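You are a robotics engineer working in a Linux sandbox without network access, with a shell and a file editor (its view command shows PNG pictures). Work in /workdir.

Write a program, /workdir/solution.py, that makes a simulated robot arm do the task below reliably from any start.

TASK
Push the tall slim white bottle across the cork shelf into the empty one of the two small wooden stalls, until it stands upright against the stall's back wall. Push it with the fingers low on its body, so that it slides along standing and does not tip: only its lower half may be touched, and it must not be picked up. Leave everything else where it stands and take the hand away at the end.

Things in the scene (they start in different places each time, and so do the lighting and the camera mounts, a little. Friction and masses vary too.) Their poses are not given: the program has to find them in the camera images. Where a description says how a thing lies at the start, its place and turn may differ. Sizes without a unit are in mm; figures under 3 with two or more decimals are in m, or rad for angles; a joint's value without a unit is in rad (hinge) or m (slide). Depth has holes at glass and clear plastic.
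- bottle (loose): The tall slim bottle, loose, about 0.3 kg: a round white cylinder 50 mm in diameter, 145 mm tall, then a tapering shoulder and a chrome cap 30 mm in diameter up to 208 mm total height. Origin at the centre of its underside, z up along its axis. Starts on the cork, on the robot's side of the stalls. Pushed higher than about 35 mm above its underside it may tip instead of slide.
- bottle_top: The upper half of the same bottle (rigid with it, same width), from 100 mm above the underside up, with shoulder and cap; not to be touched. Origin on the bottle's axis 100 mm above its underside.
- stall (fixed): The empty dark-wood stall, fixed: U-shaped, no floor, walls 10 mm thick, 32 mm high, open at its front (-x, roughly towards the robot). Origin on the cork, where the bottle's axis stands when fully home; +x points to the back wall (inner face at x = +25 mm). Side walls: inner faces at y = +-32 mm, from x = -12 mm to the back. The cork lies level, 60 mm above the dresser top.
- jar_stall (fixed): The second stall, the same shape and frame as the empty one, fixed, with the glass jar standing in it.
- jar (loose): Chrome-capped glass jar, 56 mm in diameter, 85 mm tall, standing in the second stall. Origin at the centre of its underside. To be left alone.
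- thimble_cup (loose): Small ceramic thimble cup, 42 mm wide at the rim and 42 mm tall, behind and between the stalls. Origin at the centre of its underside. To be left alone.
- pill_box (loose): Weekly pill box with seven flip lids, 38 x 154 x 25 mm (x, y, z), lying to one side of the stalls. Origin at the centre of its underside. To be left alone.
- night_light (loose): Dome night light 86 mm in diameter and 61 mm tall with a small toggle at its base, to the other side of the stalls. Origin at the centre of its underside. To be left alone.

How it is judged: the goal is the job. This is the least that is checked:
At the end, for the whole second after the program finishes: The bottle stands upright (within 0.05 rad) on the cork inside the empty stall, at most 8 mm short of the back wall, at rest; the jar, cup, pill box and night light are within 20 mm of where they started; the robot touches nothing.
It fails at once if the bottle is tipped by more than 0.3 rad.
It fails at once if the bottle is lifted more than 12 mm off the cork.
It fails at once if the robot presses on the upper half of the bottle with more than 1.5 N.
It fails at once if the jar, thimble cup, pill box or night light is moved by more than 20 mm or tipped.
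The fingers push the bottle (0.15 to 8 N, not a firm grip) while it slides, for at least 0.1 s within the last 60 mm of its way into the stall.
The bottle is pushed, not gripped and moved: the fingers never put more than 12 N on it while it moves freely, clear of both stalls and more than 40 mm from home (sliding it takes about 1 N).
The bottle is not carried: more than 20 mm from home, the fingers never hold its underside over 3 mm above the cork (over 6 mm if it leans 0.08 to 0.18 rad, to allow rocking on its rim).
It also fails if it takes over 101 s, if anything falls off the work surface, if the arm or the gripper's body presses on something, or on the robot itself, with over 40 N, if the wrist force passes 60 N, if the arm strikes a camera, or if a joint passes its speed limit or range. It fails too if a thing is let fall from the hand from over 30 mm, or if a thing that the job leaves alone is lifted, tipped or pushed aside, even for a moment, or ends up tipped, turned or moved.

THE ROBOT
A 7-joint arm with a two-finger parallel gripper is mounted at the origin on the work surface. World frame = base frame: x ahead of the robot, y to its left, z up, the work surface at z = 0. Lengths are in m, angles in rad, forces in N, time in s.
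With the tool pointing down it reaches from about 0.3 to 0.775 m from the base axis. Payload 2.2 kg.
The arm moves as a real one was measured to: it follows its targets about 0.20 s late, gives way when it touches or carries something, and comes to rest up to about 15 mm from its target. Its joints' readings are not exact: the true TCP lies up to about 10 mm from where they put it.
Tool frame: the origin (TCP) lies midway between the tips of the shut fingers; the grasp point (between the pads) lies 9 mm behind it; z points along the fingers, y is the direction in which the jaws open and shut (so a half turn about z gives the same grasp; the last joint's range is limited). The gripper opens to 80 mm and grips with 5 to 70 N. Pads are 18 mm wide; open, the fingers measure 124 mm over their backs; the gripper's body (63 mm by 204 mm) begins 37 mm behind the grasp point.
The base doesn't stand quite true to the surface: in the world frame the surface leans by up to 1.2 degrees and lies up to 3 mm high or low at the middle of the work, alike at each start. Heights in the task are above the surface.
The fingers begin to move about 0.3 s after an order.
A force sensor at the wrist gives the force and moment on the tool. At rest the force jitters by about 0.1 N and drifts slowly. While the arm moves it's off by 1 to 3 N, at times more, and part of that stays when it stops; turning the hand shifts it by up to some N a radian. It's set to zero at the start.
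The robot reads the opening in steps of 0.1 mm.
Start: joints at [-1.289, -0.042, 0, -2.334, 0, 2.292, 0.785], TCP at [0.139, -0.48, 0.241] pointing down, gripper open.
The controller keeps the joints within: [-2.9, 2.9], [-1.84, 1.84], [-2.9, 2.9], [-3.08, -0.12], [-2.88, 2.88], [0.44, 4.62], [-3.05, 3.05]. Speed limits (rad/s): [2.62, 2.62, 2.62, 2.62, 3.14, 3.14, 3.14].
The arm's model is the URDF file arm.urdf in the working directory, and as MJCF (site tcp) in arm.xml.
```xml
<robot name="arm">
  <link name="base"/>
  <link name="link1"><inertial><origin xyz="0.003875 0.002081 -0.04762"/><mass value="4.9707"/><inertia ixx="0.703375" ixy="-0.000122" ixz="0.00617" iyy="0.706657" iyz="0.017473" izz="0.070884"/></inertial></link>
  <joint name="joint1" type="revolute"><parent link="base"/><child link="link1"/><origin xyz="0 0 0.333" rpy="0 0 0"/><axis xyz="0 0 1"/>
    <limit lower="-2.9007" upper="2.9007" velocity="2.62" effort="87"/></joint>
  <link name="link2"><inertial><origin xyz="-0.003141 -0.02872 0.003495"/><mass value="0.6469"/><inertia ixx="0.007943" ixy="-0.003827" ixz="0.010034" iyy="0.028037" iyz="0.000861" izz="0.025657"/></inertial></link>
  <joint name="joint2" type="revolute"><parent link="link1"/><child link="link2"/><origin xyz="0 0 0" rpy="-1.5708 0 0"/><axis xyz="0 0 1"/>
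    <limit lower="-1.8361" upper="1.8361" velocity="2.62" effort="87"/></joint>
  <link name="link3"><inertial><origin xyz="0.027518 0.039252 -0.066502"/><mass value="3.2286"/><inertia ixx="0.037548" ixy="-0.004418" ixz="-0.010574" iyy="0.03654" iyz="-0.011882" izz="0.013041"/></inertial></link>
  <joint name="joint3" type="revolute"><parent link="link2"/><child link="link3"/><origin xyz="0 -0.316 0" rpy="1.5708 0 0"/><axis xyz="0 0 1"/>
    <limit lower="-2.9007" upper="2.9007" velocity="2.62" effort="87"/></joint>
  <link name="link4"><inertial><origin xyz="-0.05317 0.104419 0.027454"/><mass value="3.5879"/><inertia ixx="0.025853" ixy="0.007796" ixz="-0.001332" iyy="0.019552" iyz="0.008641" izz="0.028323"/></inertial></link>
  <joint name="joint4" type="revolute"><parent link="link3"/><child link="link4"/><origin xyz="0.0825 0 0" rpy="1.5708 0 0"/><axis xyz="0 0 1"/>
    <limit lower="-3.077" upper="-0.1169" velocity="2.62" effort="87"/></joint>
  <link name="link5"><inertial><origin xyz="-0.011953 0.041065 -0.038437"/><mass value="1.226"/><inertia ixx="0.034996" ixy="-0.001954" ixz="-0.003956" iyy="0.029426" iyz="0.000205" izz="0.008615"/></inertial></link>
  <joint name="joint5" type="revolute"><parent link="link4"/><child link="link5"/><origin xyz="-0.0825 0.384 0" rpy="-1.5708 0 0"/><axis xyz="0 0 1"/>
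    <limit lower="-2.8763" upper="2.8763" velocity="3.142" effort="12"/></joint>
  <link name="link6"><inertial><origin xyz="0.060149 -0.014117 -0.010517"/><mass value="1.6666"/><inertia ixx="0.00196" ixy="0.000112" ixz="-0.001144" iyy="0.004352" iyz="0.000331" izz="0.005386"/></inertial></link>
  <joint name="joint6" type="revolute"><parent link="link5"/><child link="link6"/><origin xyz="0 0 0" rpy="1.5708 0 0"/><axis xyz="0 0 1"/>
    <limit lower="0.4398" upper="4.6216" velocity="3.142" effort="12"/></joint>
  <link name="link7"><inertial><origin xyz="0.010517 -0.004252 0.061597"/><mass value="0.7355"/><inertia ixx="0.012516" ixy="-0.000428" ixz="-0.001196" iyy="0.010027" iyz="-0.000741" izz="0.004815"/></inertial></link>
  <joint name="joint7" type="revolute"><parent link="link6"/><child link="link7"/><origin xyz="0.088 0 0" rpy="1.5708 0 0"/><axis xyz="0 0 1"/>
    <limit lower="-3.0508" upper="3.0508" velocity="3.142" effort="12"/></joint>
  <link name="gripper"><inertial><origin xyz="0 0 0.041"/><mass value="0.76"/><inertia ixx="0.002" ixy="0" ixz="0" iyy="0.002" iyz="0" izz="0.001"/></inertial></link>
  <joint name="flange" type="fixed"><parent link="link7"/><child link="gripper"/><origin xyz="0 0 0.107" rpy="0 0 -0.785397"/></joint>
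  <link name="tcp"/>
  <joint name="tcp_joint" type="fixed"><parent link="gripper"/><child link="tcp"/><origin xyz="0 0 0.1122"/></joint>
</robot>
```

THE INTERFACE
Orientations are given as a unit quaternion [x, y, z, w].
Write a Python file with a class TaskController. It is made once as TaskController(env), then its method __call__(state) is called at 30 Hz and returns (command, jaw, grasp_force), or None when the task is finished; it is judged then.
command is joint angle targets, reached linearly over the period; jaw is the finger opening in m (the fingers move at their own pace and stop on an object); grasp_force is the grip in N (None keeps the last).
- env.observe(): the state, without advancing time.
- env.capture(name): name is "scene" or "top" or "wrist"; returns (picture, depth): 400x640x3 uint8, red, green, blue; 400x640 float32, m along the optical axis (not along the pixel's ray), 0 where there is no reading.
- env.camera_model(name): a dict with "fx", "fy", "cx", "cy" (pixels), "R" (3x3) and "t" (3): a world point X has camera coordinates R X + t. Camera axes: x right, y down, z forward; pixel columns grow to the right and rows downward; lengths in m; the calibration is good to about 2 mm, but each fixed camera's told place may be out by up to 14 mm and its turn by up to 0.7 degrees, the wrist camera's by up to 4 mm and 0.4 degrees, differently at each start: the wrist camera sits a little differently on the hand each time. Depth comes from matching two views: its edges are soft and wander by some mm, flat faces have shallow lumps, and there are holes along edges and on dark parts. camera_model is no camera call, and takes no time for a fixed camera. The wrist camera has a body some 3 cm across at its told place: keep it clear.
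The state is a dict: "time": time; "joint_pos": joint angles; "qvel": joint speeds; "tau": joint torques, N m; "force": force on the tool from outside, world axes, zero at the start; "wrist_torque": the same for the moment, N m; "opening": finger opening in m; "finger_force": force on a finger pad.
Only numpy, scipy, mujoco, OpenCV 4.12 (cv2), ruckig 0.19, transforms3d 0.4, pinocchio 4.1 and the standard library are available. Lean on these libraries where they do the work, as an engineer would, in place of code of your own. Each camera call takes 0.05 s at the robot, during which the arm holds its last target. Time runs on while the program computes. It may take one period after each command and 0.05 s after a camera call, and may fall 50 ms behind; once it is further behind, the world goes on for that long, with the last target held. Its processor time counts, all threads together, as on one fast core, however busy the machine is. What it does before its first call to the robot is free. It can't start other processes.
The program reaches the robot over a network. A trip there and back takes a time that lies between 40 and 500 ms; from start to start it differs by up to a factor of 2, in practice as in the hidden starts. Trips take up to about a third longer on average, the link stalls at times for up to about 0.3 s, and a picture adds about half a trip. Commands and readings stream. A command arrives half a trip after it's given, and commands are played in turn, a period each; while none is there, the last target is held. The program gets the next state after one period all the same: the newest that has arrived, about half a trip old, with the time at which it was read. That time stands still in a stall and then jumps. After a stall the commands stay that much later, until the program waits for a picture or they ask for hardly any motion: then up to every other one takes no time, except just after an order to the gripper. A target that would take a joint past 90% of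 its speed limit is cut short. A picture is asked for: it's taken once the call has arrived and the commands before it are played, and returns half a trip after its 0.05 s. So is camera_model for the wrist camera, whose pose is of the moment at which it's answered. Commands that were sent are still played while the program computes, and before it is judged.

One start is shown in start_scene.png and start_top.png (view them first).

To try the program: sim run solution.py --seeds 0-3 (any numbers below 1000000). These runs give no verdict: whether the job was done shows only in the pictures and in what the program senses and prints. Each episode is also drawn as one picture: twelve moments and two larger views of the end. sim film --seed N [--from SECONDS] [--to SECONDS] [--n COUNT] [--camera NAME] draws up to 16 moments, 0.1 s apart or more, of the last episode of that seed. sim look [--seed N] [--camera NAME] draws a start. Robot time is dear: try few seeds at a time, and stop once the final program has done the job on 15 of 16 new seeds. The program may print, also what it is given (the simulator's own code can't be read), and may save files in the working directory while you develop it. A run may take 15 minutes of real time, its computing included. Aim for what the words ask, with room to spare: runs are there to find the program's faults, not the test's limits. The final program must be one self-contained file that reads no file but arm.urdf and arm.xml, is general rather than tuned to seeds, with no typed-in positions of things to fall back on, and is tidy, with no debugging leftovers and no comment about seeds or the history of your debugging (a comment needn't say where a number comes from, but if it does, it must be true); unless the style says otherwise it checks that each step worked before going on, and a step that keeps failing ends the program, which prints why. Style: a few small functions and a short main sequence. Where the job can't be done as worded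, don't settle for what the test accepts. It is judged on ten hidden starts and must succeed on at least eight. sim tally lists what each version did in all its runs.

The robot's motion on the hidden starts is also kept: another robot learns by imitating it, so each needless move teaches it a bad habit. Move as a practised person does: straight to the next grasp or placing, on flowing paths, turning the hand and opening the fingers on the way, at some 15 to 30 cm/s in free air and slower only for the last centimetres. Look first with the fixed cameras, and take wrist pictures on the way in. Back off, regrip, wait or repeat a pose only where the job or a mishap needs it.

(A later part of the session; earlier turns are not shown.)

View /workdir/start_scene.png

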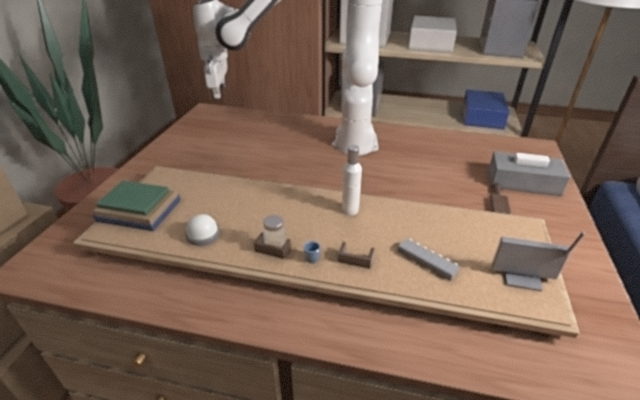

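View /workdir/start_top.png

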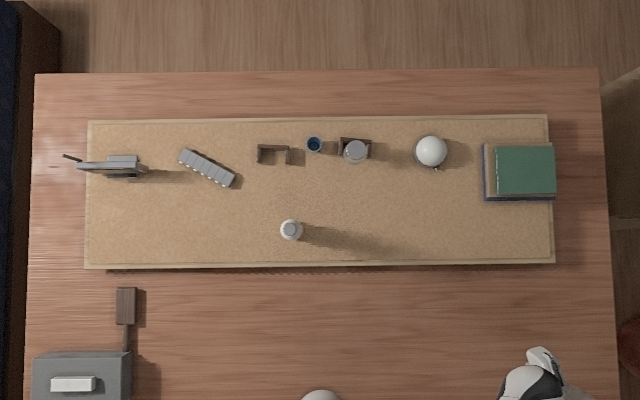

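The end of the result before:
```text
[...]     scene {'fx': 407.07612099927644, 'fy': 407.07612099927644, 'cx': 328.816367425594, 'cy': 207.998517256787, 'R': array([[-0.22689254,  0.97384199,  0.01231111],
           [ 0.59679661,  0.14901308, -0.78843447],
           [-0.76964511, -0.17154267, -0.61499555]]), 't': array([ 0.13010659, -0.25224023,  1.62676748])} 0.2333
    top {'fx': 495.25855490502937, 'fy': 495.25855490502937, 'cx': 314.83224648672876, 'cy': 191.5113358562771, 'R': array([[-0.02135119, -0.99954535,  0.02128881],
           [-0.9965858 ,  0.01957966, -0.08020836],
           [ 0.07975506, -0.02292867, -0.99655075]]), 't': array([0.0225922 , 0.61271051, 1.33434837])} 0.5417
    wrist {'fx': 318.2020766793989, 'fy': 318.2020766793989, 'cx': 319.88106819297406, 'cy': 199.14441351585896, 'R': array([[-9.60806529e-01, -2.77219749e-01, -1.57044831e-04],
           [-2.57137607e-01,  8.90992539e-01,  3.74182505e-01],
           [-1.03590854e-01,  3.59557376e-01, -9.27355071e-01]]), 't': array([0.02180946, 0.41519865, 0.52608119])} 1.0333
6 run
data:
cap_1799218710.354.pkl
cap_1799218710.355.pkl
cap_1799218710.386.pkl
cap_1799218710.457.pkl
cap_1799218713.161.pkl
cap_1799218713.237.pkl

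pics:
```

```bash
cd /workdir; cat > viz.py <<'E'
import numpy as np,pickle,glob,cv2
def cloud(depth,m):
    v,u=np.mgrid[:depth.shape[0],:depth.shape[1]]
    P=np.stack([(u-m['cx'])/m['fx']*depth,(v-m['cy'])/m['fy']*depth,depth],-1)
    return (P-m['t'])@m['R']
if __name__=='__main__':
  rows=[];r2=[]
  for f in sorted(glob.glob('data/cap*')):
    d=pickle.load(open(f,'rb'))
    (im,dp),m=d['top']; W=cloud(dp,m)
    h=cv2.applyColorMap(np.clip((W[...,2]-0.04)/0.08*255,0,255).astype('u1'),cv2.COLORMAP_JET); h[dp==0]=0
    a=np.hstack([im[100:290,140:500,::-1],h[100:290,140:500]])
    rows.append(cv2.resize(a,None,fx=2,fy=2,interpolation=cv2.INTER_NEAREST))
    (im,dp),m=d['scene']; W=cloud(dp,m)
    h=cv2.applyColorMap(np.clip((W[...,2]-0.04)/0.08*255,0,255).astype('u1'),cv2.COLORMAP_JET); h[dp==0]=0
    a=np.hstack([im[130:320,140:500,::-1],h[130:320,140:500]])
    r2.append(cv2.resize(a,None,fx=2,fy=2,interpolation=cv2.INTER_NEAREST))
  cv2.imwrite('v1.png',np.vstack(rows[:3]));cv2.imwrite('v2.png',np.vstack(rows[3:]));cv2.imwrite('v3.png',np.vstack(r2[:3]))
  (im,dp),m=d['wrist']; cv2.imwrite('v4.png',im[...,::-1])
E
python viz.py
```

View /workdir/v1.png

View /workdir/v2.png

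View /workdir/v3.png

View /workdir/v4.png

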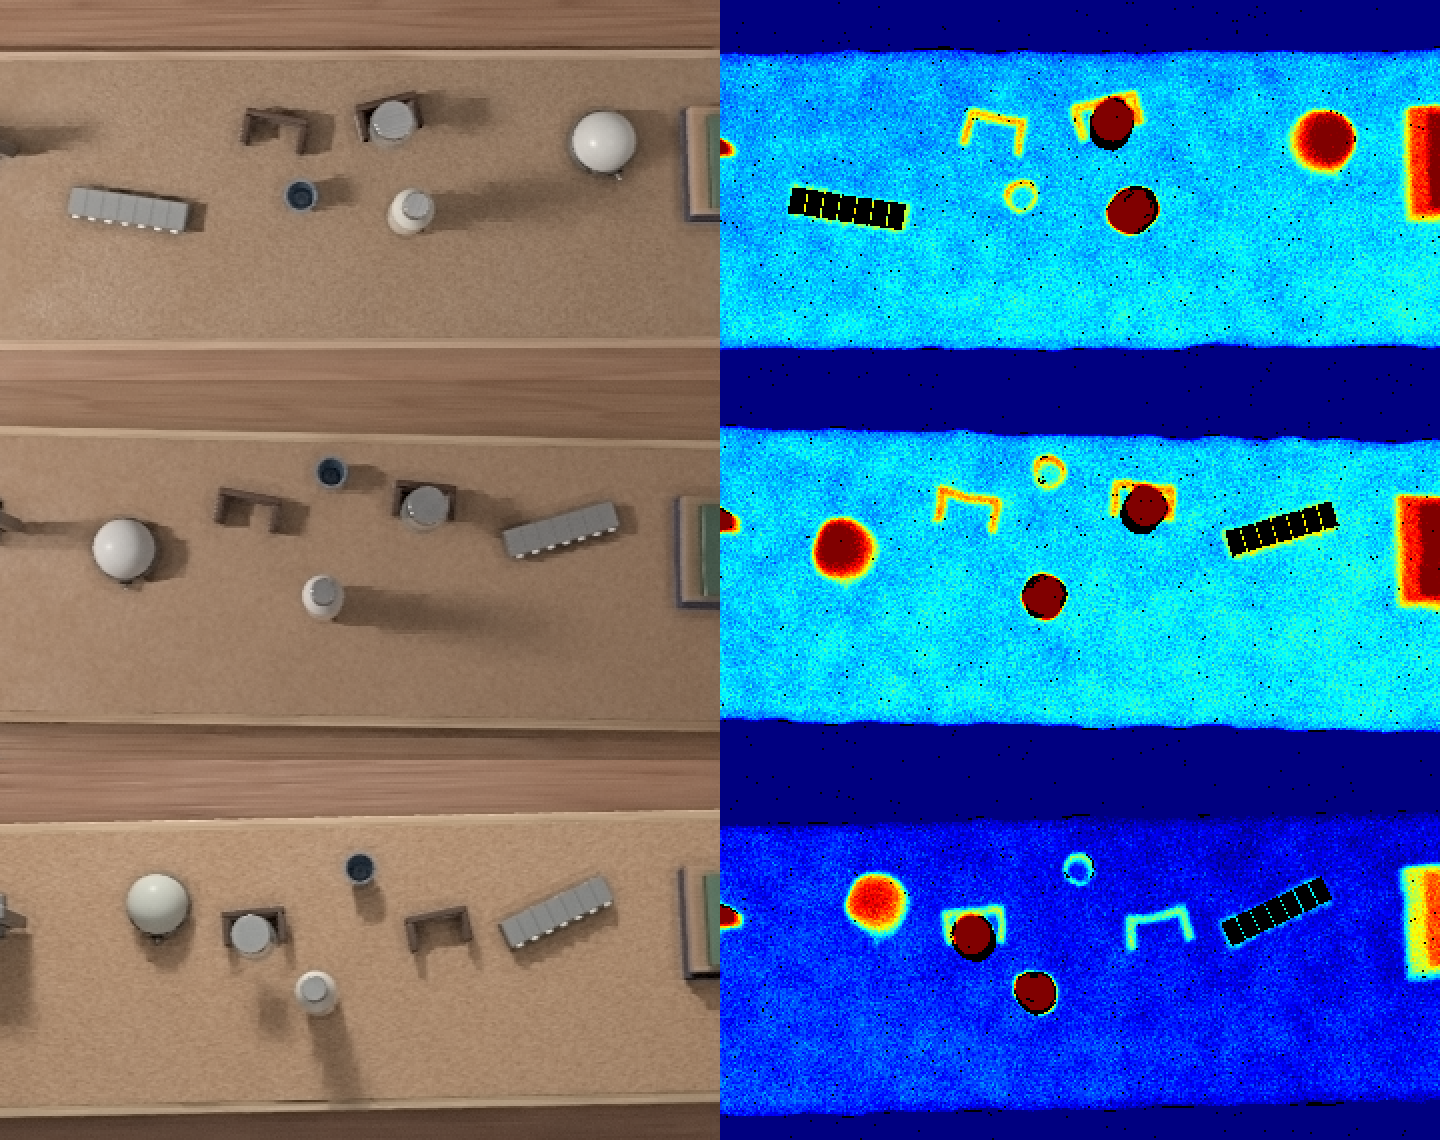

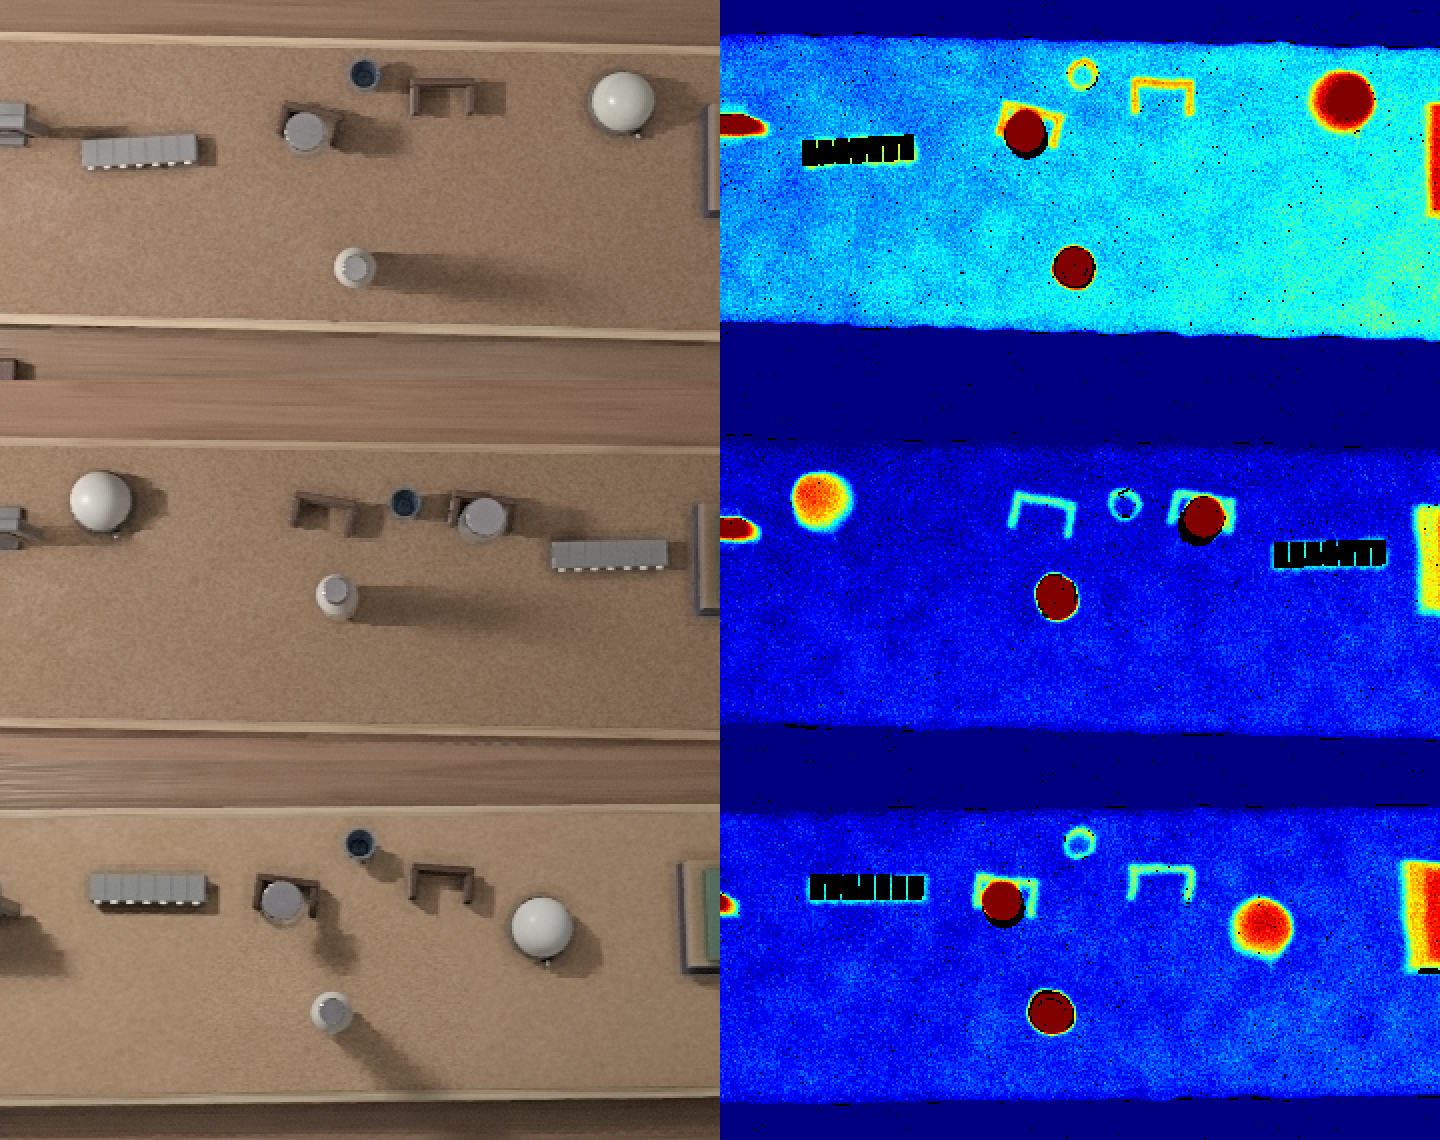

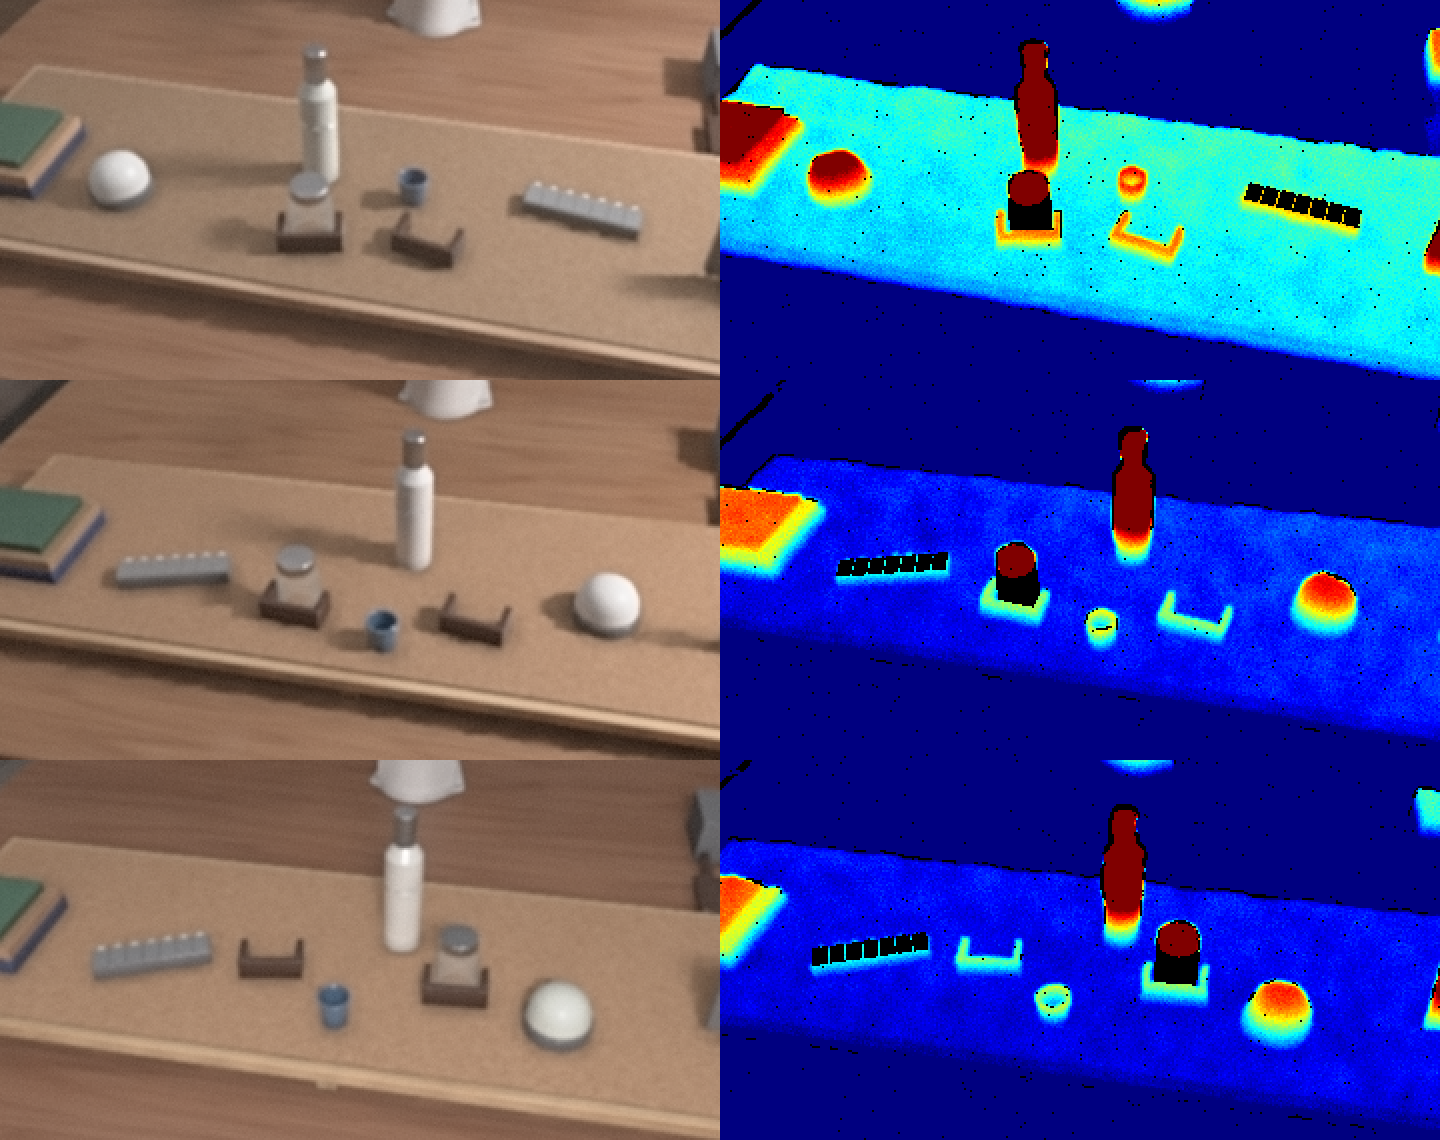

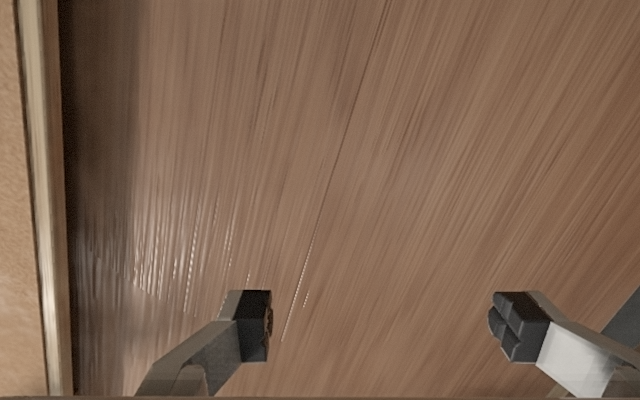

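```bash
cd /workdir; cat > g.py <<'E'
import numpy as np,pickle,glob,cv2,mujoco
from viz import cloud
import matplotlib; matplotlib.use('Agg'); import matplotlib.pyplot as plt
E
python g.py; cat > g.py <<'E'
import numpy as np,pickle,glob,cv2,mujoco
from viz import cloud
np.set_printoptions(precision=4,suppress=True)
M=mujoco.MjModel.from_xml_path('arm.xml');D=mujoco.MjData(M)
img=np.full((600,1400,3),255,'u1')
for k,f in enumerate(sorted(glob.glob('data/cap*'))):
    d=pickle.load(open(f,'rb'))
    D.qpos[:]=d['state']['joint_pos'];mujoco.mj_kinematics(M,D)
    p=D.site_xpos[0];R=D.site_xmat[0].reshape(3,3)
    (im,dp),m=d['wrist'];c=-m['R'].T@m['t']
    if k==0: print(p,R,'cam in tool',R.T@(c-p),R.T@m['R'].T, 'top',-d['top'][1]['R'].T@d['top'][1]['t'],'scene',-d['scene'][1]['R'].T@d['scene'][1]['t'],sep='\n')
    W=(cloud(dp,m)-p)@R
    s=(dp>0)&(dp<0.2); P=W[s]; print(s.sum(),dp[dp>0].min(), P.min(0) if s.any() else 0,P.max(0) if s.any() else 0)
    if k==0:
      h=cv2.applyColorMap(np.clip(dp/0.35*255,0,255).astype('u1'),cv2.COLORMAP_JET); h[dp==0]=0; cv2.imwrite('v2.png',h)
E
python g.py; sim look --seed 10 --camera top; ls pics
```

View /workdir/v2.png

```text
[ 0.1391 -0.4804  0.2413]
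[[ 0.2781 -0.9606  0.    ]
 [-0.9606 -0.2781 -0.0001]
 [ 0.0001 -0.     -1.    ]]
cam in tool
[ 0.0818 -0.0212 -0.0912]
[[-0.0009 -0.9273 -0.3743]
 [ 1.     -0.0008 -0.0005]
 [ 0.0002 -0.3743  0.9273]]
top
[0.5179 0.0183 1.3738]
scene
[1.4221 0.1972 0.8175]
14956 0.07556915 [-0.1005 -0.1138 -0.0388] [0.0109 0.1641 0.0603]
14739 0.07719391 [-0.0945 -0.1156 -0.0377] [0.0081 0.1049 0.0541]
15583 0.074753605 [-0.0796 -0.1058 -0.0393] [0.0105 0.1474 0.0641]
15964 0.07333094 [-0.0946 -0.1005 -0.0404] [0.012  0.1657 0.0685]
18000 0.066536784 [-0.0998 -0.1862 -0.0451] [0.018  0.1581 0.0643]
19197 0.06329172 [-0.1028 -0.1568 -0.0473] [0.0212 0.1413 0.0722]
picture: /workdir/pics/look_1.png
look_1.png
Traceback (most recent call last):
  File "/workdir/g.py", line 3, in <module>
    import matplotlib; matplotlib.use('Agg'); import matplotlib.pyplot as plt
    ^^^^^^^^^^^^^^^^^
ModuleNotFoundError: No module named 'matplotlib'
```

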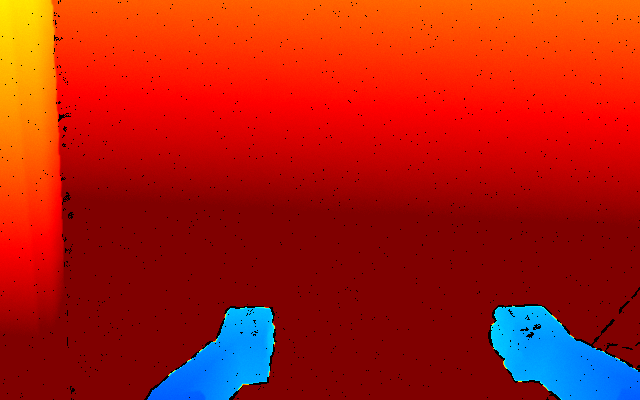

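```bash
cd /workdir; for s in $(seq 11 41); do sim look --seed $s --camera top >/dev/null; done; ls pics | wc -l; python -c "
import cv2,numpy as np
ims=[cv2.imread(f'pics/look_{i}.png') for i in range(1,33)]
print(ims[0].shape)
c=[i[95:295,130:510] for i in ims]
cv2.imwrite('v1.png',np.vstack([np.hstack(c[r*4:r*4+4]) for r in range(8)]))"
```

View /workdir/v1.png

```text
32
(400, 640, 3)
```

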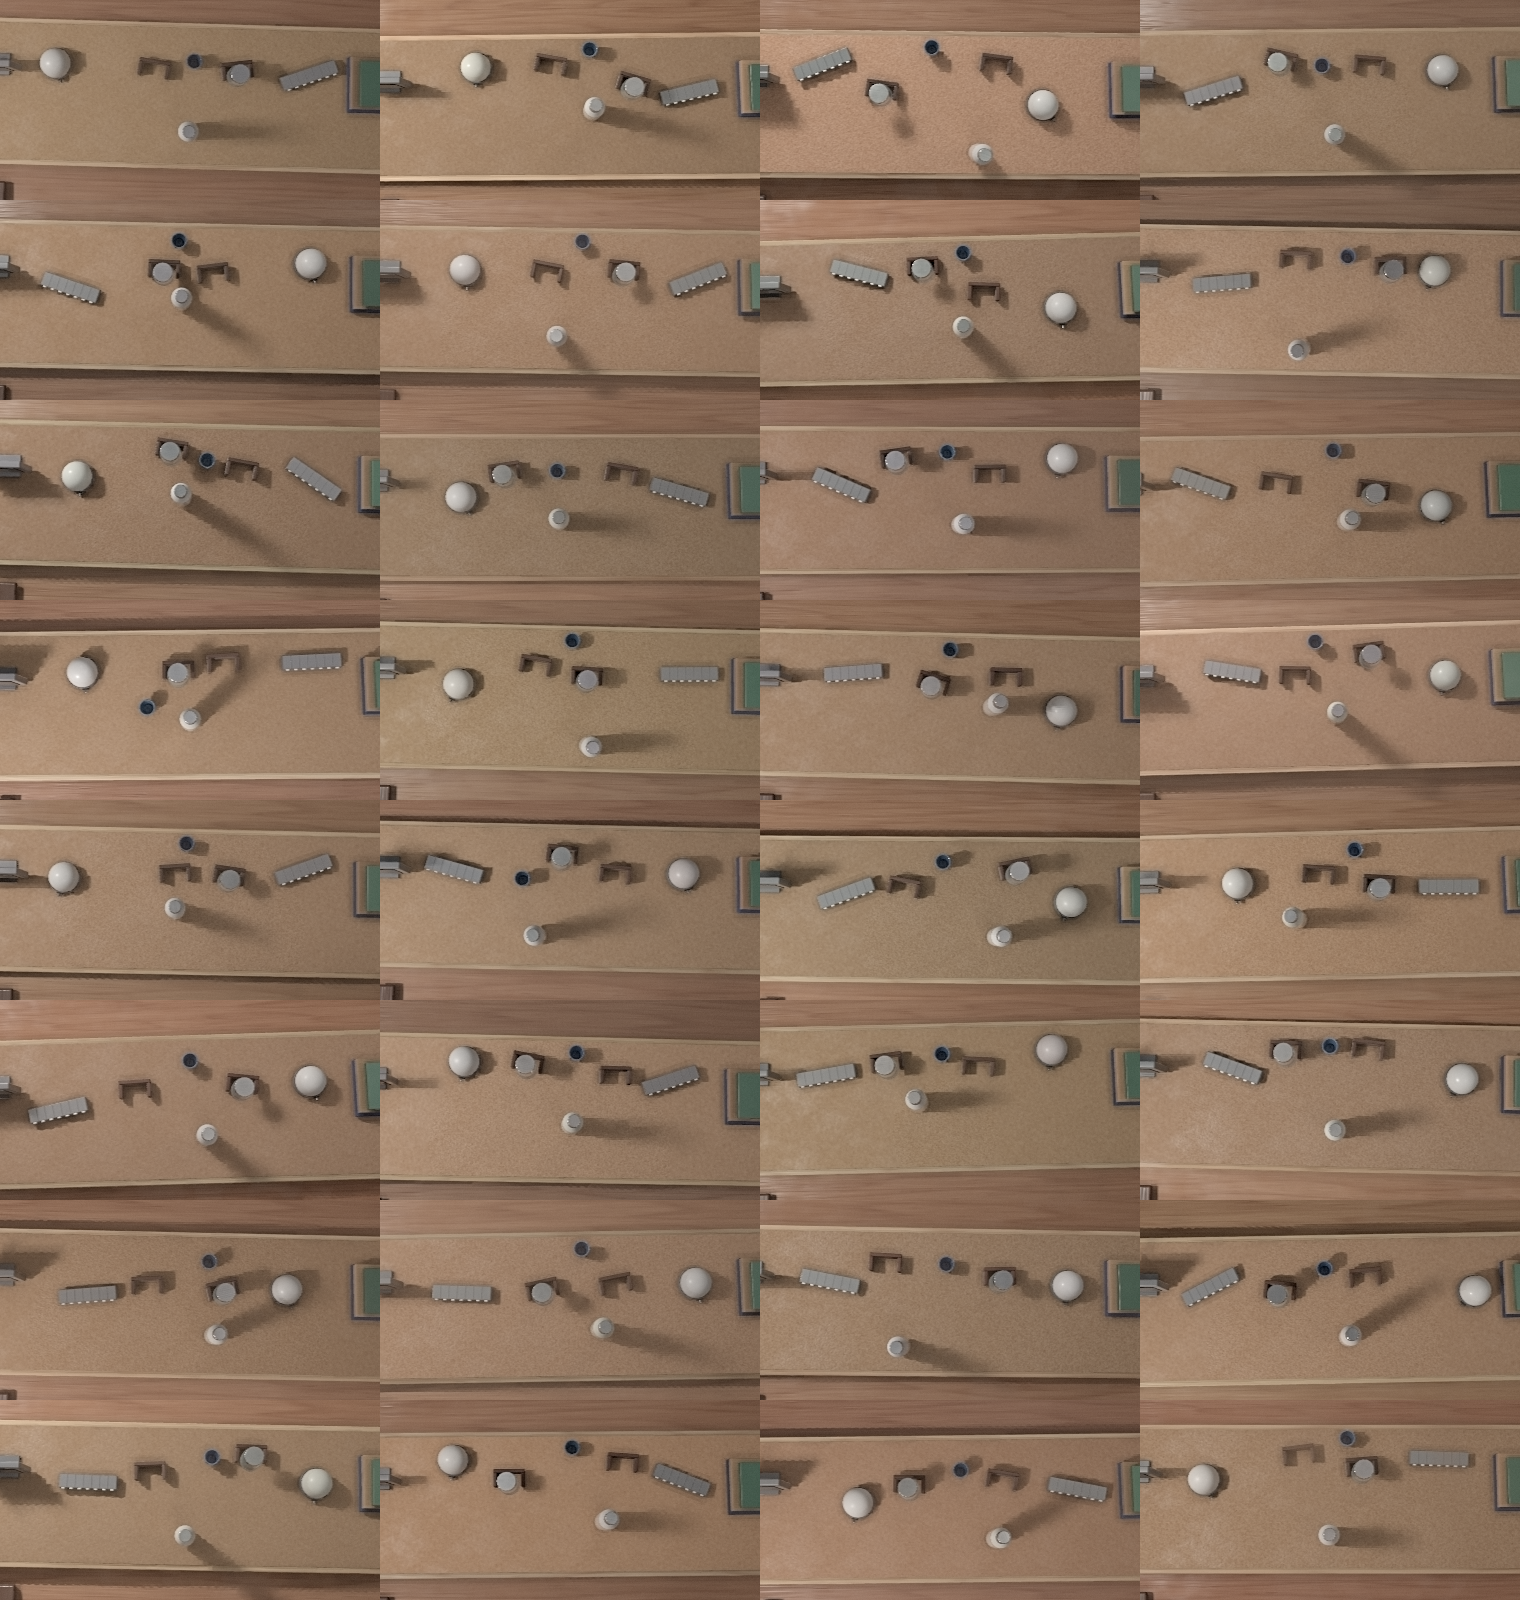

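```bash
cd /workdir; cat > ik.py <<'E'
import numpy as np,mujoco
from scipy.spatial.transform import Rotation as Ro
np.set_printoptions(precision=2,suppress=True,linewidth=200)
M=mujoco.MjModel.from_xml_path('arm.xml');D=mujoco.MjData(M)
def fk(q):
    D.qpos[:]=q;mujoco.mj_kinematics(M,D);return D.site_xpos[0].copy(),D.site_xmat[0].reshape(3,3).copy()
def ik(p,R,q):
    q=q.copy();J=np.zeros((6,7))
    for i in range(200):
        a,b=fk(q);e=np.r_[p-a,Ro.from_matrix(R@b.T).as_rotvec()]
        if abs(e).max()<1e-5:break
        mujoco.mj_comPos(M,D);mujoco.mj_jacSite(M,D,J[:3],J[3:],0);J[:,2]=0
        d=J.T@np.linalg.solve(J@J.T+1e-4*np.eye(6),e);q+=d*min(1,.2/abs(d).max())
    return q,abs(e).max(),np.linalg.svd(J)[1][-1]
def rot(h,al): return Ro.from_euler('ZY',[h,-al]).as_matrix()@np.diag([1,-1,-1.])
al=np.radians(57)
for h in [0,30,-30,60,-60]:
 for x in [.35,.42,.52,.66]:
  print('h',h,'x',x)
  for j3 in [-1.2,-.6,0,.6,1.2]:
    q=np.array([-j3*.8,.4,j3,-2.3,0,2.7,.785])
    for t in np.linspace(.2,1,5):
      q,e,sv=ik(np.array([x,0,.08]),rot(np.radians(h)*t,al*t),q)
    fk(q);w=D.xpos[5];b=w+D.xmat[5].reshape(3,3)@[0,.08,0]
    print('  ',j3,q,'err %.3f sv %.3f'%(e,sv),'wrist r %.3f z %.3f bump r %.3f z %.3f elbow z %.2f'%(np.hypot(*w[:2]),w[2]-.06,np.hypot(*b[:2]),b[2]-.06,D.xpos[4][2]))
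E
python ik.py
```

```text
h 0 x 0.35
   -1.2 [ 1.54  1.96 -1.2  -2.98 -0.14  4.77  2.7 ] err 0.055 sv 0.006 wrist r 0.225 z 0.215 bump r 0.202 z 0.152 elbow z 0.19
   -0.6 [ 0.79  1.07 -0.6  -2.96  0.06  4.79  1.47] err 0.000 sv 0.081 wrist r 0.141 z 0.082 bump r 0.102 z 0.040 elbow z 0.43
   0 [-0.    0.86  0.   -2.96 -0.    4.81  0.79] err 0.000 sv 0.115 wrist r 0.118 z 0.066 bump r 0.143 z 0.066 elbow z 0.48
   0.6 [-0.79  1.07  0.6  -2.96 -0.06  4.79  0.1 ] err 0.000 sv 0.081 wrist r 0.141 z 0.082 bump r 0.196 z 0.125 elbow z 0.43
   1.2 [-1.54  1.96  1.2  -2.98  0.14  4.77 -1.13] err 0.055 sv 0.006 wrist r 0.225 z 0.215 bump r 0.255 z 0.279 elbow z 0.19
h 0 x 0.42
   -1.2 [ 1.57  0.74 -1.2  -2.8   3.09  2.33 -1.51] err 0.000 sv 0.000 wrist r 0.276 z 0.189 bump r 0.301 z 0.239 elbow z 0.55
   -0.6 [ 0.65  0.18 -0.6  -2.8   3.13  2.34 -2.23] err 0.000 sv 0.138 wrist r 0.284 z 0.213 bump r 0.297 z 0.221 elbow z 0.63
   0 [-0.    0.75  0.   -2.83 -0.    4.57  0.79] err 0.000 sv 0.154 wrist r 0.188 z 0.066 bump r 0.205 z 0.066 elbow z 0.51
   0.6 [-0.65  0.18  0.6  -2.8  -3.13  2.34  3.8 ] err 0.000 sv 0.138 wrist r 0.284 z 0.213 bump r 0.293 z 0.204 elbow z 0.63
   1.2 [-1.57  0.74  1.2  -2.8  -3.09  2.33  3.08] err 0.001 sv 0.000 wrist r 0.276 z 0.189 bump r 0.264 z 0.139 elbow z 0.55
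h 0 x 0.52
   -1.2 [ 1.64  1.43 -1.2  -2.55  2.89  2.29 -0.72] err 0.013 sv 0.007 wrist r 0.347 z 0.148 bump r 0.390 z 0.215 elbow z 0.35
   -0.6 [ 0.66  0.39 -0.6  -2.48  3.08  2.48 -2.07] err 0.000 sv 0.173 wrist r 0.383 z 0.210 bump r 0.398 z 0.229 elbow z 0.60
   0 [-0.    0.71  0.   -2.59 -0.    4.3   0.79] err 0.000 sv 0.205 wrist r 0.288 z 0.066 bump r 0.299 z 0.066 elbow z 0.52
   0.6 [-0.66  0.39  0.6  -2.48 -3.08  2.48  3.64] err 0.000 sv 0.173 wrist r 0.383 z 0.210 bump r 0.384 z 0.192 elbow z 0.60
   1.2 [-1.64  1.43  1.2  -2.55 -2.89  2.29  2.29] err 0.013 sv 0.007 wrist r 0.347 z 0.148 bump r 0.304 z 0.080 elbow z 0.35
h 0 x 0.66
   -1.2 [ 1.27  1.44 -1.2  -2.08  2.76  2.42 -0.73] err 0.000 sv 0.133 wrist r 0.482 z 0.135 bump r 0.525 z 0.202 elbow z 0.35
   -0.6 [ 0.63  0.71 -0.6  -1.99  2.94  2.69 -1.78] err 0.000 sv 0.161 wrist r 0.519 z 0.201 bump r 0.540 z 0.238 elbow z 0.53
   0 [ 0.    0.81  0.   -2.17  0.    3.98  0.79] err 0.000 sv 0.216 wrist r 0.428 z 0.066 bump r 0.436 z 0.066 elbow z 0.49
   0.6 [-0.63  0.71  0.6  -1.99 -2.94  2.69  3.35] err 0.000 sv 0.161 wrist r 0.519 z 0.201 bump r 0.506 z 0.165 elbow z 0.53
   1.2 [-1.27  1.44  1.2  -2.08 -2.76  2.42  2.3 ] err 0.000 sv 0.133 wrist r 0.482 z 0.135 bump r 0.438 z 0.068 elbow z 0.35
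h 30 x 0.35
   -1.2 [ 1.29  2.37 -1.2  -2.7   0.36  5.28  2.74] err 0.050 sv 0.008 wrist r 0.309 z 0.189 bump r 0.322 z 0.125 elbow z 0.09
   -0.6 [ 0.36  0.08 -0.6  -2.95  2.3   2.2  -2.21] err 0.000 sv 0.120 wrist r 0.233 z 0.212 bump r 0.297 z 0.222 elbow z 0.64
   0 [-0.26  0.07  0.   -2.95  2.3   2.24 -2.24] err 0.000 sv 0.143 wrist r 0.235 z 0.213 bump r 0.299 z 0.220 elbow z 0.64
   0.6 [-0.87  0.08  0.6  -2.94  2.29  2.27 -2.27] err 0.000 sv 0.107 wrist r 0.237 z 0.213 bump r 0.301 z 0.218 elbow z 0.64
   1.2 [-2.1   1.85  1.2  -3.01  0.77  4.02 -1.89] err 0.020 sv 0.012 wrist r 0.213 z 0.213 bump r 0.279 z 0.243 elbow z 0.22
h 30 x 0.42
   -1.2 [ 1.16  0.53 -1.2  -2.81  2.41  1.96 -1.83] err 0.000 sv 0.042 wrist r 0.277 z 0.203 bump r 0.338 z 0.237 elbow z 0.59
   -0.6 [ 0.45  0.21 -0.6  -2.77  2.33  2.22 -2.09] err 0.000 sv 0.149 wrist r 0.293 z 0.211 bump r 0.355 z 0.228 elbow z 0.63
   0 [-0.18  0.18  0.   -2.75  2.32  2.3  -2.17] err 0.000 sv 0.175 wrist r 0.298 z 0.212 bump r 0.360 z 0.224 elbow z 0.63
   0.6 [-0.82  0.22  0.6  -2.74 -3.97  2.39  4.02] err 0.000 sv 0.132 wrist r 0.304 z 0.213 bump r 0.365 z 0.219 elbow z 0.63
   1.2 [-1.62  0.85  1.2  -2.6  -3.72  2.85  3.25] err 0.000 sv 0.002 wrist r 0.343 z 0.197 bump r 0.379 z 0.155 elbow z 0.52
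h 30 x 0.52
   -1.2 [ 1.22  1.   -1.2  -2.57  2.54  1.8  -1.44] err 0.000 sv 0.049 wrist r 0.352 z 0.184 bump r 0.408 z 0.238 elbow z 0.48
   -0.6 [ 0.51  0.4  -0.6  -2.49  2.33  2.25 -1.9 ] err 0.000 sv 0.188 wrist r 0.380 z 0.206 bump r 0.440 z 0.235 elbow z 0.60
   0 [-0.12  0.34  0.   -2.46  2.3   2.4  -2.05] err 0.000 sv 0.204 wrist r 0.390 z 0.210 bump r 0.449 z 0.230 elbow z 0.60
   0.6 [-0.74  0.42  0.6  -2.42 -3.98  2.57  4.05] err 0.000 sv 0.154 wrist r 0.401 z 0.213 bump r 0.458 z 0.221 elbow z 0.59
   1.2 [-1.77  1.72  1.2  -2.41 -2.16  2.73  1.  ] err 0.083 sv 0.009 wrist r 0.379 z 0.117 bump r 0.311 z 0.100 elbow z 0.26
h 30 x 0.66
   -1.2 [ 1.06  1.29 -1.2  -2.13  2.57  1.85 -1.16] err 0.000 sv 0.133 wrist r 0.475 z 0.166 bump r 0.525 z 0.229 elbow z 0.39
   -0.6 [ 0.5   0.69 -0.6  -2.05  2.26  2.3  -1.61] err 0.000 sv 0.200 wrist r 0.502 z 0.194 bump r 0.559 z 0.239 elbow z 0.53
   0 [-0.06  0.59  0.   -2.    2.17  2.55 -1.82] err 0.000 sv 0.184 wrist r 0.515 z 0.203 bump r 0.573 z 0.237 elbow z 0.55
   0.6 [-0.81  0.99  0.6  -2.07 -0.83  3.64  0.54] err 0.000 sv 0.097 wrist r 0.460 z 0.068 bump r 0.421 z 0.084 elbow z 0.45
   1.2 [-1.37  1.7   1.2  -1.93 -2.14  2.84  1.13] err 0.000 sv 0.120 wrist r 0.497 z 0.070 bump r 0.434 z 0.047 elbow z 0.26
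h -30 x 0.35
   -1.2 [ 2.1   1.85 -1.2  -3.01 -0.77  4.02  3.46] err 0.020 sv 0.012 wrist r 0.213 z 0.213 bump r 0.156 z 0.183 elbow z 0.22
   -0.6 [ 0.87  0.08 -0.6  -2.94 -2.29  2.27  3.85] err 0.000 sv 0.107 wrist r 0.237 z 0.213 bump r 0.186 z 0.207 elbow z 0.64
   0 [ 0.26  0.07  0.   -2.95 -2.3   2.24  3.81] err 0.000 sv 0.143 wrist r 0.235 z 0.213 bump r 0.183 z 0.205 elbow z 0.64
   0.6 [-0.36  0.08  0.6  -2.95 -2.3   2.2   3.78] err 0.000 sv 0.120 wrist r 0.233 z 0.212 bump r 0.181 z 0.203 elbow z 0.64
   1.2 [-1.29  2.37  1.2  -2.7  -0.36  5.28 -1.17] err 0.050 sv 0.008 wrist r 0.309 z 0.189 bump r 0.304 z 0.253 elbow z 0.09
h -30 x 0.42
   -1.2 [ 1.62  0.85 -1.2  -2.6   3.72  2.85 -1.68] err 0.000 sv 0.002 wrist r 0.343 z 0.197 bump r 0.318 z 0.239 elbow z 0.52
   -0.6 [ 0.82  0.22 -0.6  -2.74  3.97  2.39 -2.45] err 0.000 sv 0.132 wrist r 0.304 z 0.213 bump r 0.255 z 0.207 elbow z 0.63
   0 [ 0.18  0.18  0.   -2.75 -2.32  2.3   3.74] err 0.000 sv 0.175 wrist r 0.298 z 0.212 bump r 0.247 z 0.200 elbow z 0.63
   0.6 [-0.45  0.21  0.6  -2.77 -2.33  2.22  3.66] err 0.000 sv 0.149 wrist r 0.293 z 0.211 bump r 0.241 z 0.193 elbow z 0.63
   1.2 [-1.16  0.53  1.2  -2.81 -2.41  1.96  3.4 ] err 0.000 sv 0.042 wrist r 0.277 z 0.203 bump r 0.222 z 0.170 elbow z 0.59
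h -30 x 0.52
   -1.2 [ 1.77  1.72 -1.2  -2.41  2.16  2.73  0.57] err 0.083 sv 0.009 wrist r 0.379 z 0.117 bump r 0.449 z 0.133 elbow z 0.26
   -0.6 [ 0.74  0.42 -0.6  -2.42  3.98  2.57 -2.48] err 0.000 sv 0.154 wrist r 0.401 z 0.213 bump r 0.352 z 0.204 elbow z 0.59
   0 [ 0.12  0.34  0.   -2.46 -2.3   2.4   3.62] err 0.000 sv 0.204 wrist r 0.390 z 0.210 bump r 0.338 z 0.190 elbow z 0.60
   0.6 [-0.51  0.4   0.6  -2.49 -2.33  2.25  3.47] err 0.000 sv 0.188 wrist r 0.380 z 0.206 bump r 0.326 z 0.176 elbow z 0.60
   1.2 [-1.22  1.    1.2  -2.57 -2.54  1.8   3.01] err 0.000 sv 0.049 wrist r 0.352 z 0.184 bump r 0.297 z 0.131 elbow z 0.48
h -30 x 0.66
   -1.2 [ 1.37  1.7  -1.2  -1.93  2.14  2.84  0.44] err 0.000 sv 0.120 wrist r 0.497 z 0.070 bump r 0.563 z 0.093 elbow z 0.26
   -0.6 [ 0.81  0.99 -0.6  -2.07  0.83  3.64  1.03] err 0.000 sv 0.097 wrist r 0.460 z 0.068 bump r 0.508 z 0.051 elbow z 0.45
   0 [ 0.06  0.59  0.   -2.   -2.17  2.55  3.39] err 0.000 sv 0.184 wrist r 0.515 z 0.203 bump r 0.461 z 0.169 elbow z 0.55
   0.6 [-0.5   0.69  0.6  -2.05 -2.26  2.3   3.18] err 0.000 sv 0.200 wrist r 0.502 z 0.194 bump r 0.447 z 0.148 elbow z 0.53
   1.2 [-1.06  1.29  1.2  -2.13 -2.57  1.85  2.73] err 0.000 sv 0.133 wrist r 0.475 z 0.166 bump r 0.425 z 0.104 elbow z 0.39
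h 60 x 0.35
   -1.2 [ 0.87  0.46 -1.2  -2.8   1.74  1.76 -2.09] err 0.000 sv 0.051 wrist r 0.283 z 0.211 bump r 0.361 z 0.228 elbow z 0.60
   -0.6 [ 0.22  0.19 -0.6  -2.79  1.62  2.06 -2.12] err 0.000 sv 0.133 wrist r 0.285 z 0.211 bump r 0.364 z 0.227 elbow z 0.63
   0 [-0.39  0.16  0.   -2.79  1.58  2.16 -2.13] err 0.000 sv 0.164 wrist r 0.285 z 0.211 bump r 0.364 z 0.227 elbow z 0.63
   0.6 [-1.01  0.19  0.6  -2.79  1.53  2.26 -2.12] err 0.000 sv 0.142 wrist r 0.285 z 0.211 bump r 0.364 z 0.227 elbow z 0.63
   1.2 [-1.98  1.    1.2  -2.93  0.21  3.02 -1.3 ] err 0.000 sv 0.042 wrist r 0.227 z 0.176 bump r 0.271 z 0.234 elbow z 0.48
h 60 x 0.42
   -1.2 [ 0.93  0.72 -1.2  -2.63  1.88  1.58 -1.94] err 0.000 sv 0.065 wrist r 0.336 z 0.207 bump r 0.411 z 0.234 elbow z 0.55
   -0.6 [ 0.3   0.31 -0.6  -2.61  1.67  2.02 -2.02] err 0.000 sv 0.161 wrist r 0.342 z 0.209 bump r 0.419 z 0.231 elbow z 0.61
   0 [-0.31  0.26  0.   -2.61  1.6   2.18 -2.03] err 0.000 sv 0.195 wrist r 0.343 z 0.209 bump r 0.420 z 0.231 elbow z 0.62
   0.6 [-1.24  0.92  0.6  -2.31 -2.1   3.71  1.07] err 0.000 sv 0.103 wrist r 0.389 z 0.069 bump r 0.313 z 0.050 elbow z 0.47
   1.2 [-2.19  2.01  1.2  -2.57 -1.54  2.18  0.04] err 0.050 sv 0.002 wrist r 0.336 z 0.139 bump r 0.278 z 0.182 elbow z 0.17
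h 60 x 0.52
   -1.2 [ 0.93  1.02 -1.2  -2.37  2.05  1.43 -1.72] err 0.000 sv 0.097 wrist r 0.414 z 0.199 bump r 0.483 z 0.239 elbow z 0.47
   -0.6 [ 0.34  0.5  -0.6  -2.33  1.72  1.97 -1.87] err 0.000 sv 0.192 wrist r 0.426 z 0.204 bump r 0.499 z 0.236 elbow z 0.58
   0 [-0.24  0.42  0.   -2.33  1.58  2.2  -1.88] err 0.000 sv 0.227 wrist r 0.427 z 0.205 bump r 0.501 z 0.236 elbow z 0.59
   0.6 [-1.01  1.02  0.6  -1.92 -2.23  3.77  1.42] err 0.000 sv 0.108 wrist r 0.504 z 0.080 bump r 0.438 z 0.040 elbow z 0.44
   1.2 [-1.91  2.05  1.2  -2.33 -1.53  2.29 -0.  ] err 0.000 sv 0.018 wrist r 0.390 z 0.087 bump r 0.340 z 0.135 elbow z 0.16
h 60 x 0.66
   -1.2 [ 0.79  1.28 -1.2  -1.92  2.23  1.42 -1.44] err 0.000 sv 0.166 wrist r 0.531 z 0.184 bump r 0.589 z 0.238 elbow z 0.40
   -0.6 [ 0.33  0.78 -0.6  -1.88  1.76  1.92 -1.62] err 0.000 sv 0.190 wrist r 0.544 z 0.194 bump r 0.609 z 0.239 elbow z 0.51
   0 [-0.18  0.68  0.   -1.87  1.48  2.22 -1.63] err 0.000 sv 0.192 wrist r 0.545 z 0.195 bump r 0.611 z 0.239 elbow z 0.53
   0.6 [-0.7   0.78  0.6  -1.9   1.14  2.53 -1.55] err 0.000 sv 0.156 wrist r 0.539 z 0.190 bump r 0.601 z 0.239 elbow z 0.51
   1.2 [-1.32  1.55  1.2  -1.94 -0.76  2.72 -0.33] err 0.000 sv 0.097 wrist r 0.508 z 0.107 bump r 0.486 z 0.167 elbow z 0.31
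h -60 x 0.35
   -1.2 [ 1.98  1.   -1.2  -2.93 -0.21  3.02  2.87] err 0.000 sv 0.042 wrist r 0.227 z 0.176 bump r 0.188 z 0.118 elbow z 0.48
   -0.6 [ 1.01  0.19 -0.6  -2.79 -1.53  2.26  3.69] err 0.000 sv 0.142 wrist r 0.285 z 0.211 bump r 0.207 z 0.196 elbow z 0.63
   0 [ 0.39  0.16  0.   -2.79 -1.58  2.16  3.7 ] err 0.000 sv 0.164 wrist r 0.285 z 0.211 bump r 0.207 z 0.196 elbow z 0.63
   0.6 [-0.22  0.19  0.6  -2.79 -1.62  2.06  3.69] err 0.000 sv 0.133 wrist r 0.285 z 0.211 bump r 0.207 z 0.196 elbow z 0.63
   1.2 [-0.87  0.46  1.2  -2.8  -1.74  1.76  3.67] err 0.000 sv 0.051 wrist r 0.283 z 0.211 bump r 0.205 z 0.193 elbow z 0.60
h -60 x 0.42
   -1.2 [ 2.19  2.01 -1.2  -2.57  1.54  2.18  1.53] err 0.049 sv 0.002 wrist r 0.336 z 0.139 bump r 0.397 z 0.096 elbow z 0.17
   -0.6 [ 1.24  0.92 -0.6  -2.31  2.1   3.71  0.5 ] err 0.000 sv 0.103 wrist r 0.389 z 0.069 bump r 0.465 z 0.087 elbow z 0.47
   0 [ 0.31  0.26  0.   -2.61 -1.6   2.18  3.6 ] err 0.000 sv 0.195 wrist r 0.343 z 0.209 bump r 0.266 z 0.188 elbow z 0.62
   0.6 [-0.3   0.31  0.6  -2.61 -1.67  2.02  3.59] err 0.000 sv 0.161 wrist r 0.342 z 0.209 bump r 0.265 z 0.187 elbow z 0.61
   1.2 [-0.93  0.72  1.2  -2.63 -1.88  1.58  3.51] err 0.000 sv 0.065 wrist r 0.336 z 0.207 bump r 0.261 z 0.180 elbow z 0.55
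h -60 x 0.52
   -1.2 [ 1.91  2.05 -1.2  -2.33  1.53  2.29  1.57] err 0.000 sv 0.018 wrist r 0.390 z 0.087 bump r 0.445 z 0.040 elbow z 0.16
   -0.6 [ 1.01  1.02 -0.6  -1.92  2.23  3.77  0.15] err 0.000 sv 0.108 wrist r 0.504 z 0.080 bump r 0.570 z 0.119 elbow z 0.44
   0 [ 0.24  0.42  0.   -2.33 -1.58  2.2   3.45] err 0.000 sv 0.227 wrist r 0.427 z 0.205 bump r 0.353 z 0.174 elbow z 0.59
   0.6 [-0.34  0.5   0.6  -2.33 -1.72  1.97  3.44] err 0.000 sv 0.192 wrist r 0.426 z 0.204 bump r 0.352 z 0.173 elbow z 0.58
   1.2 [-0.93  1.02  1.2  -2.37 -2.05  1.43  3.29] err 0.000 sv 0.097 wrist r 0.414 z 0.199 bump r 0.345 z 0.159 elbow z 0.47
h -60 x 0.66
   -1.2 [ 1.32  1.55 -1.2  -1.94  0.76  2.72  1.9 ] err 0.000 sv 0.097 wrist r 0.508 z 0.107 bump r 0.535 z 0.047 elbow z 0.31
   -0.6 [ 0.7   0.78 -0.6  -1.9  -1.14  2.53  3.12] err 0.000 sv 0.156 wrist r 0.539 z 0.190 bump r 0.476 z 0.142 elbow z 0.51
   0 [ 0.18  0.68  0.   -1.87 -1.48  2.22  3.2 ] err 0.000 sv 0.192 wrist r 0.545 z 0.195 bump r 0.479 z 0.150 elbow z 0.53
   0.6 [-0.33  0.78  0.6  -1.88 -1.76  1.92  3.19] err 0.000 sv 0.190 wrist r 0.544 z 0.194 bump r 0.478 z 0.149 elbow z 0.51
   1.2 [-0.79  1.28  1.2  -1.92 -2.23  1.42  3.01] err 0.000 sv 0.166 wrist r 0.531 z 0.184 bump r 0.474 z 0.131 elbow z 0.40
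```

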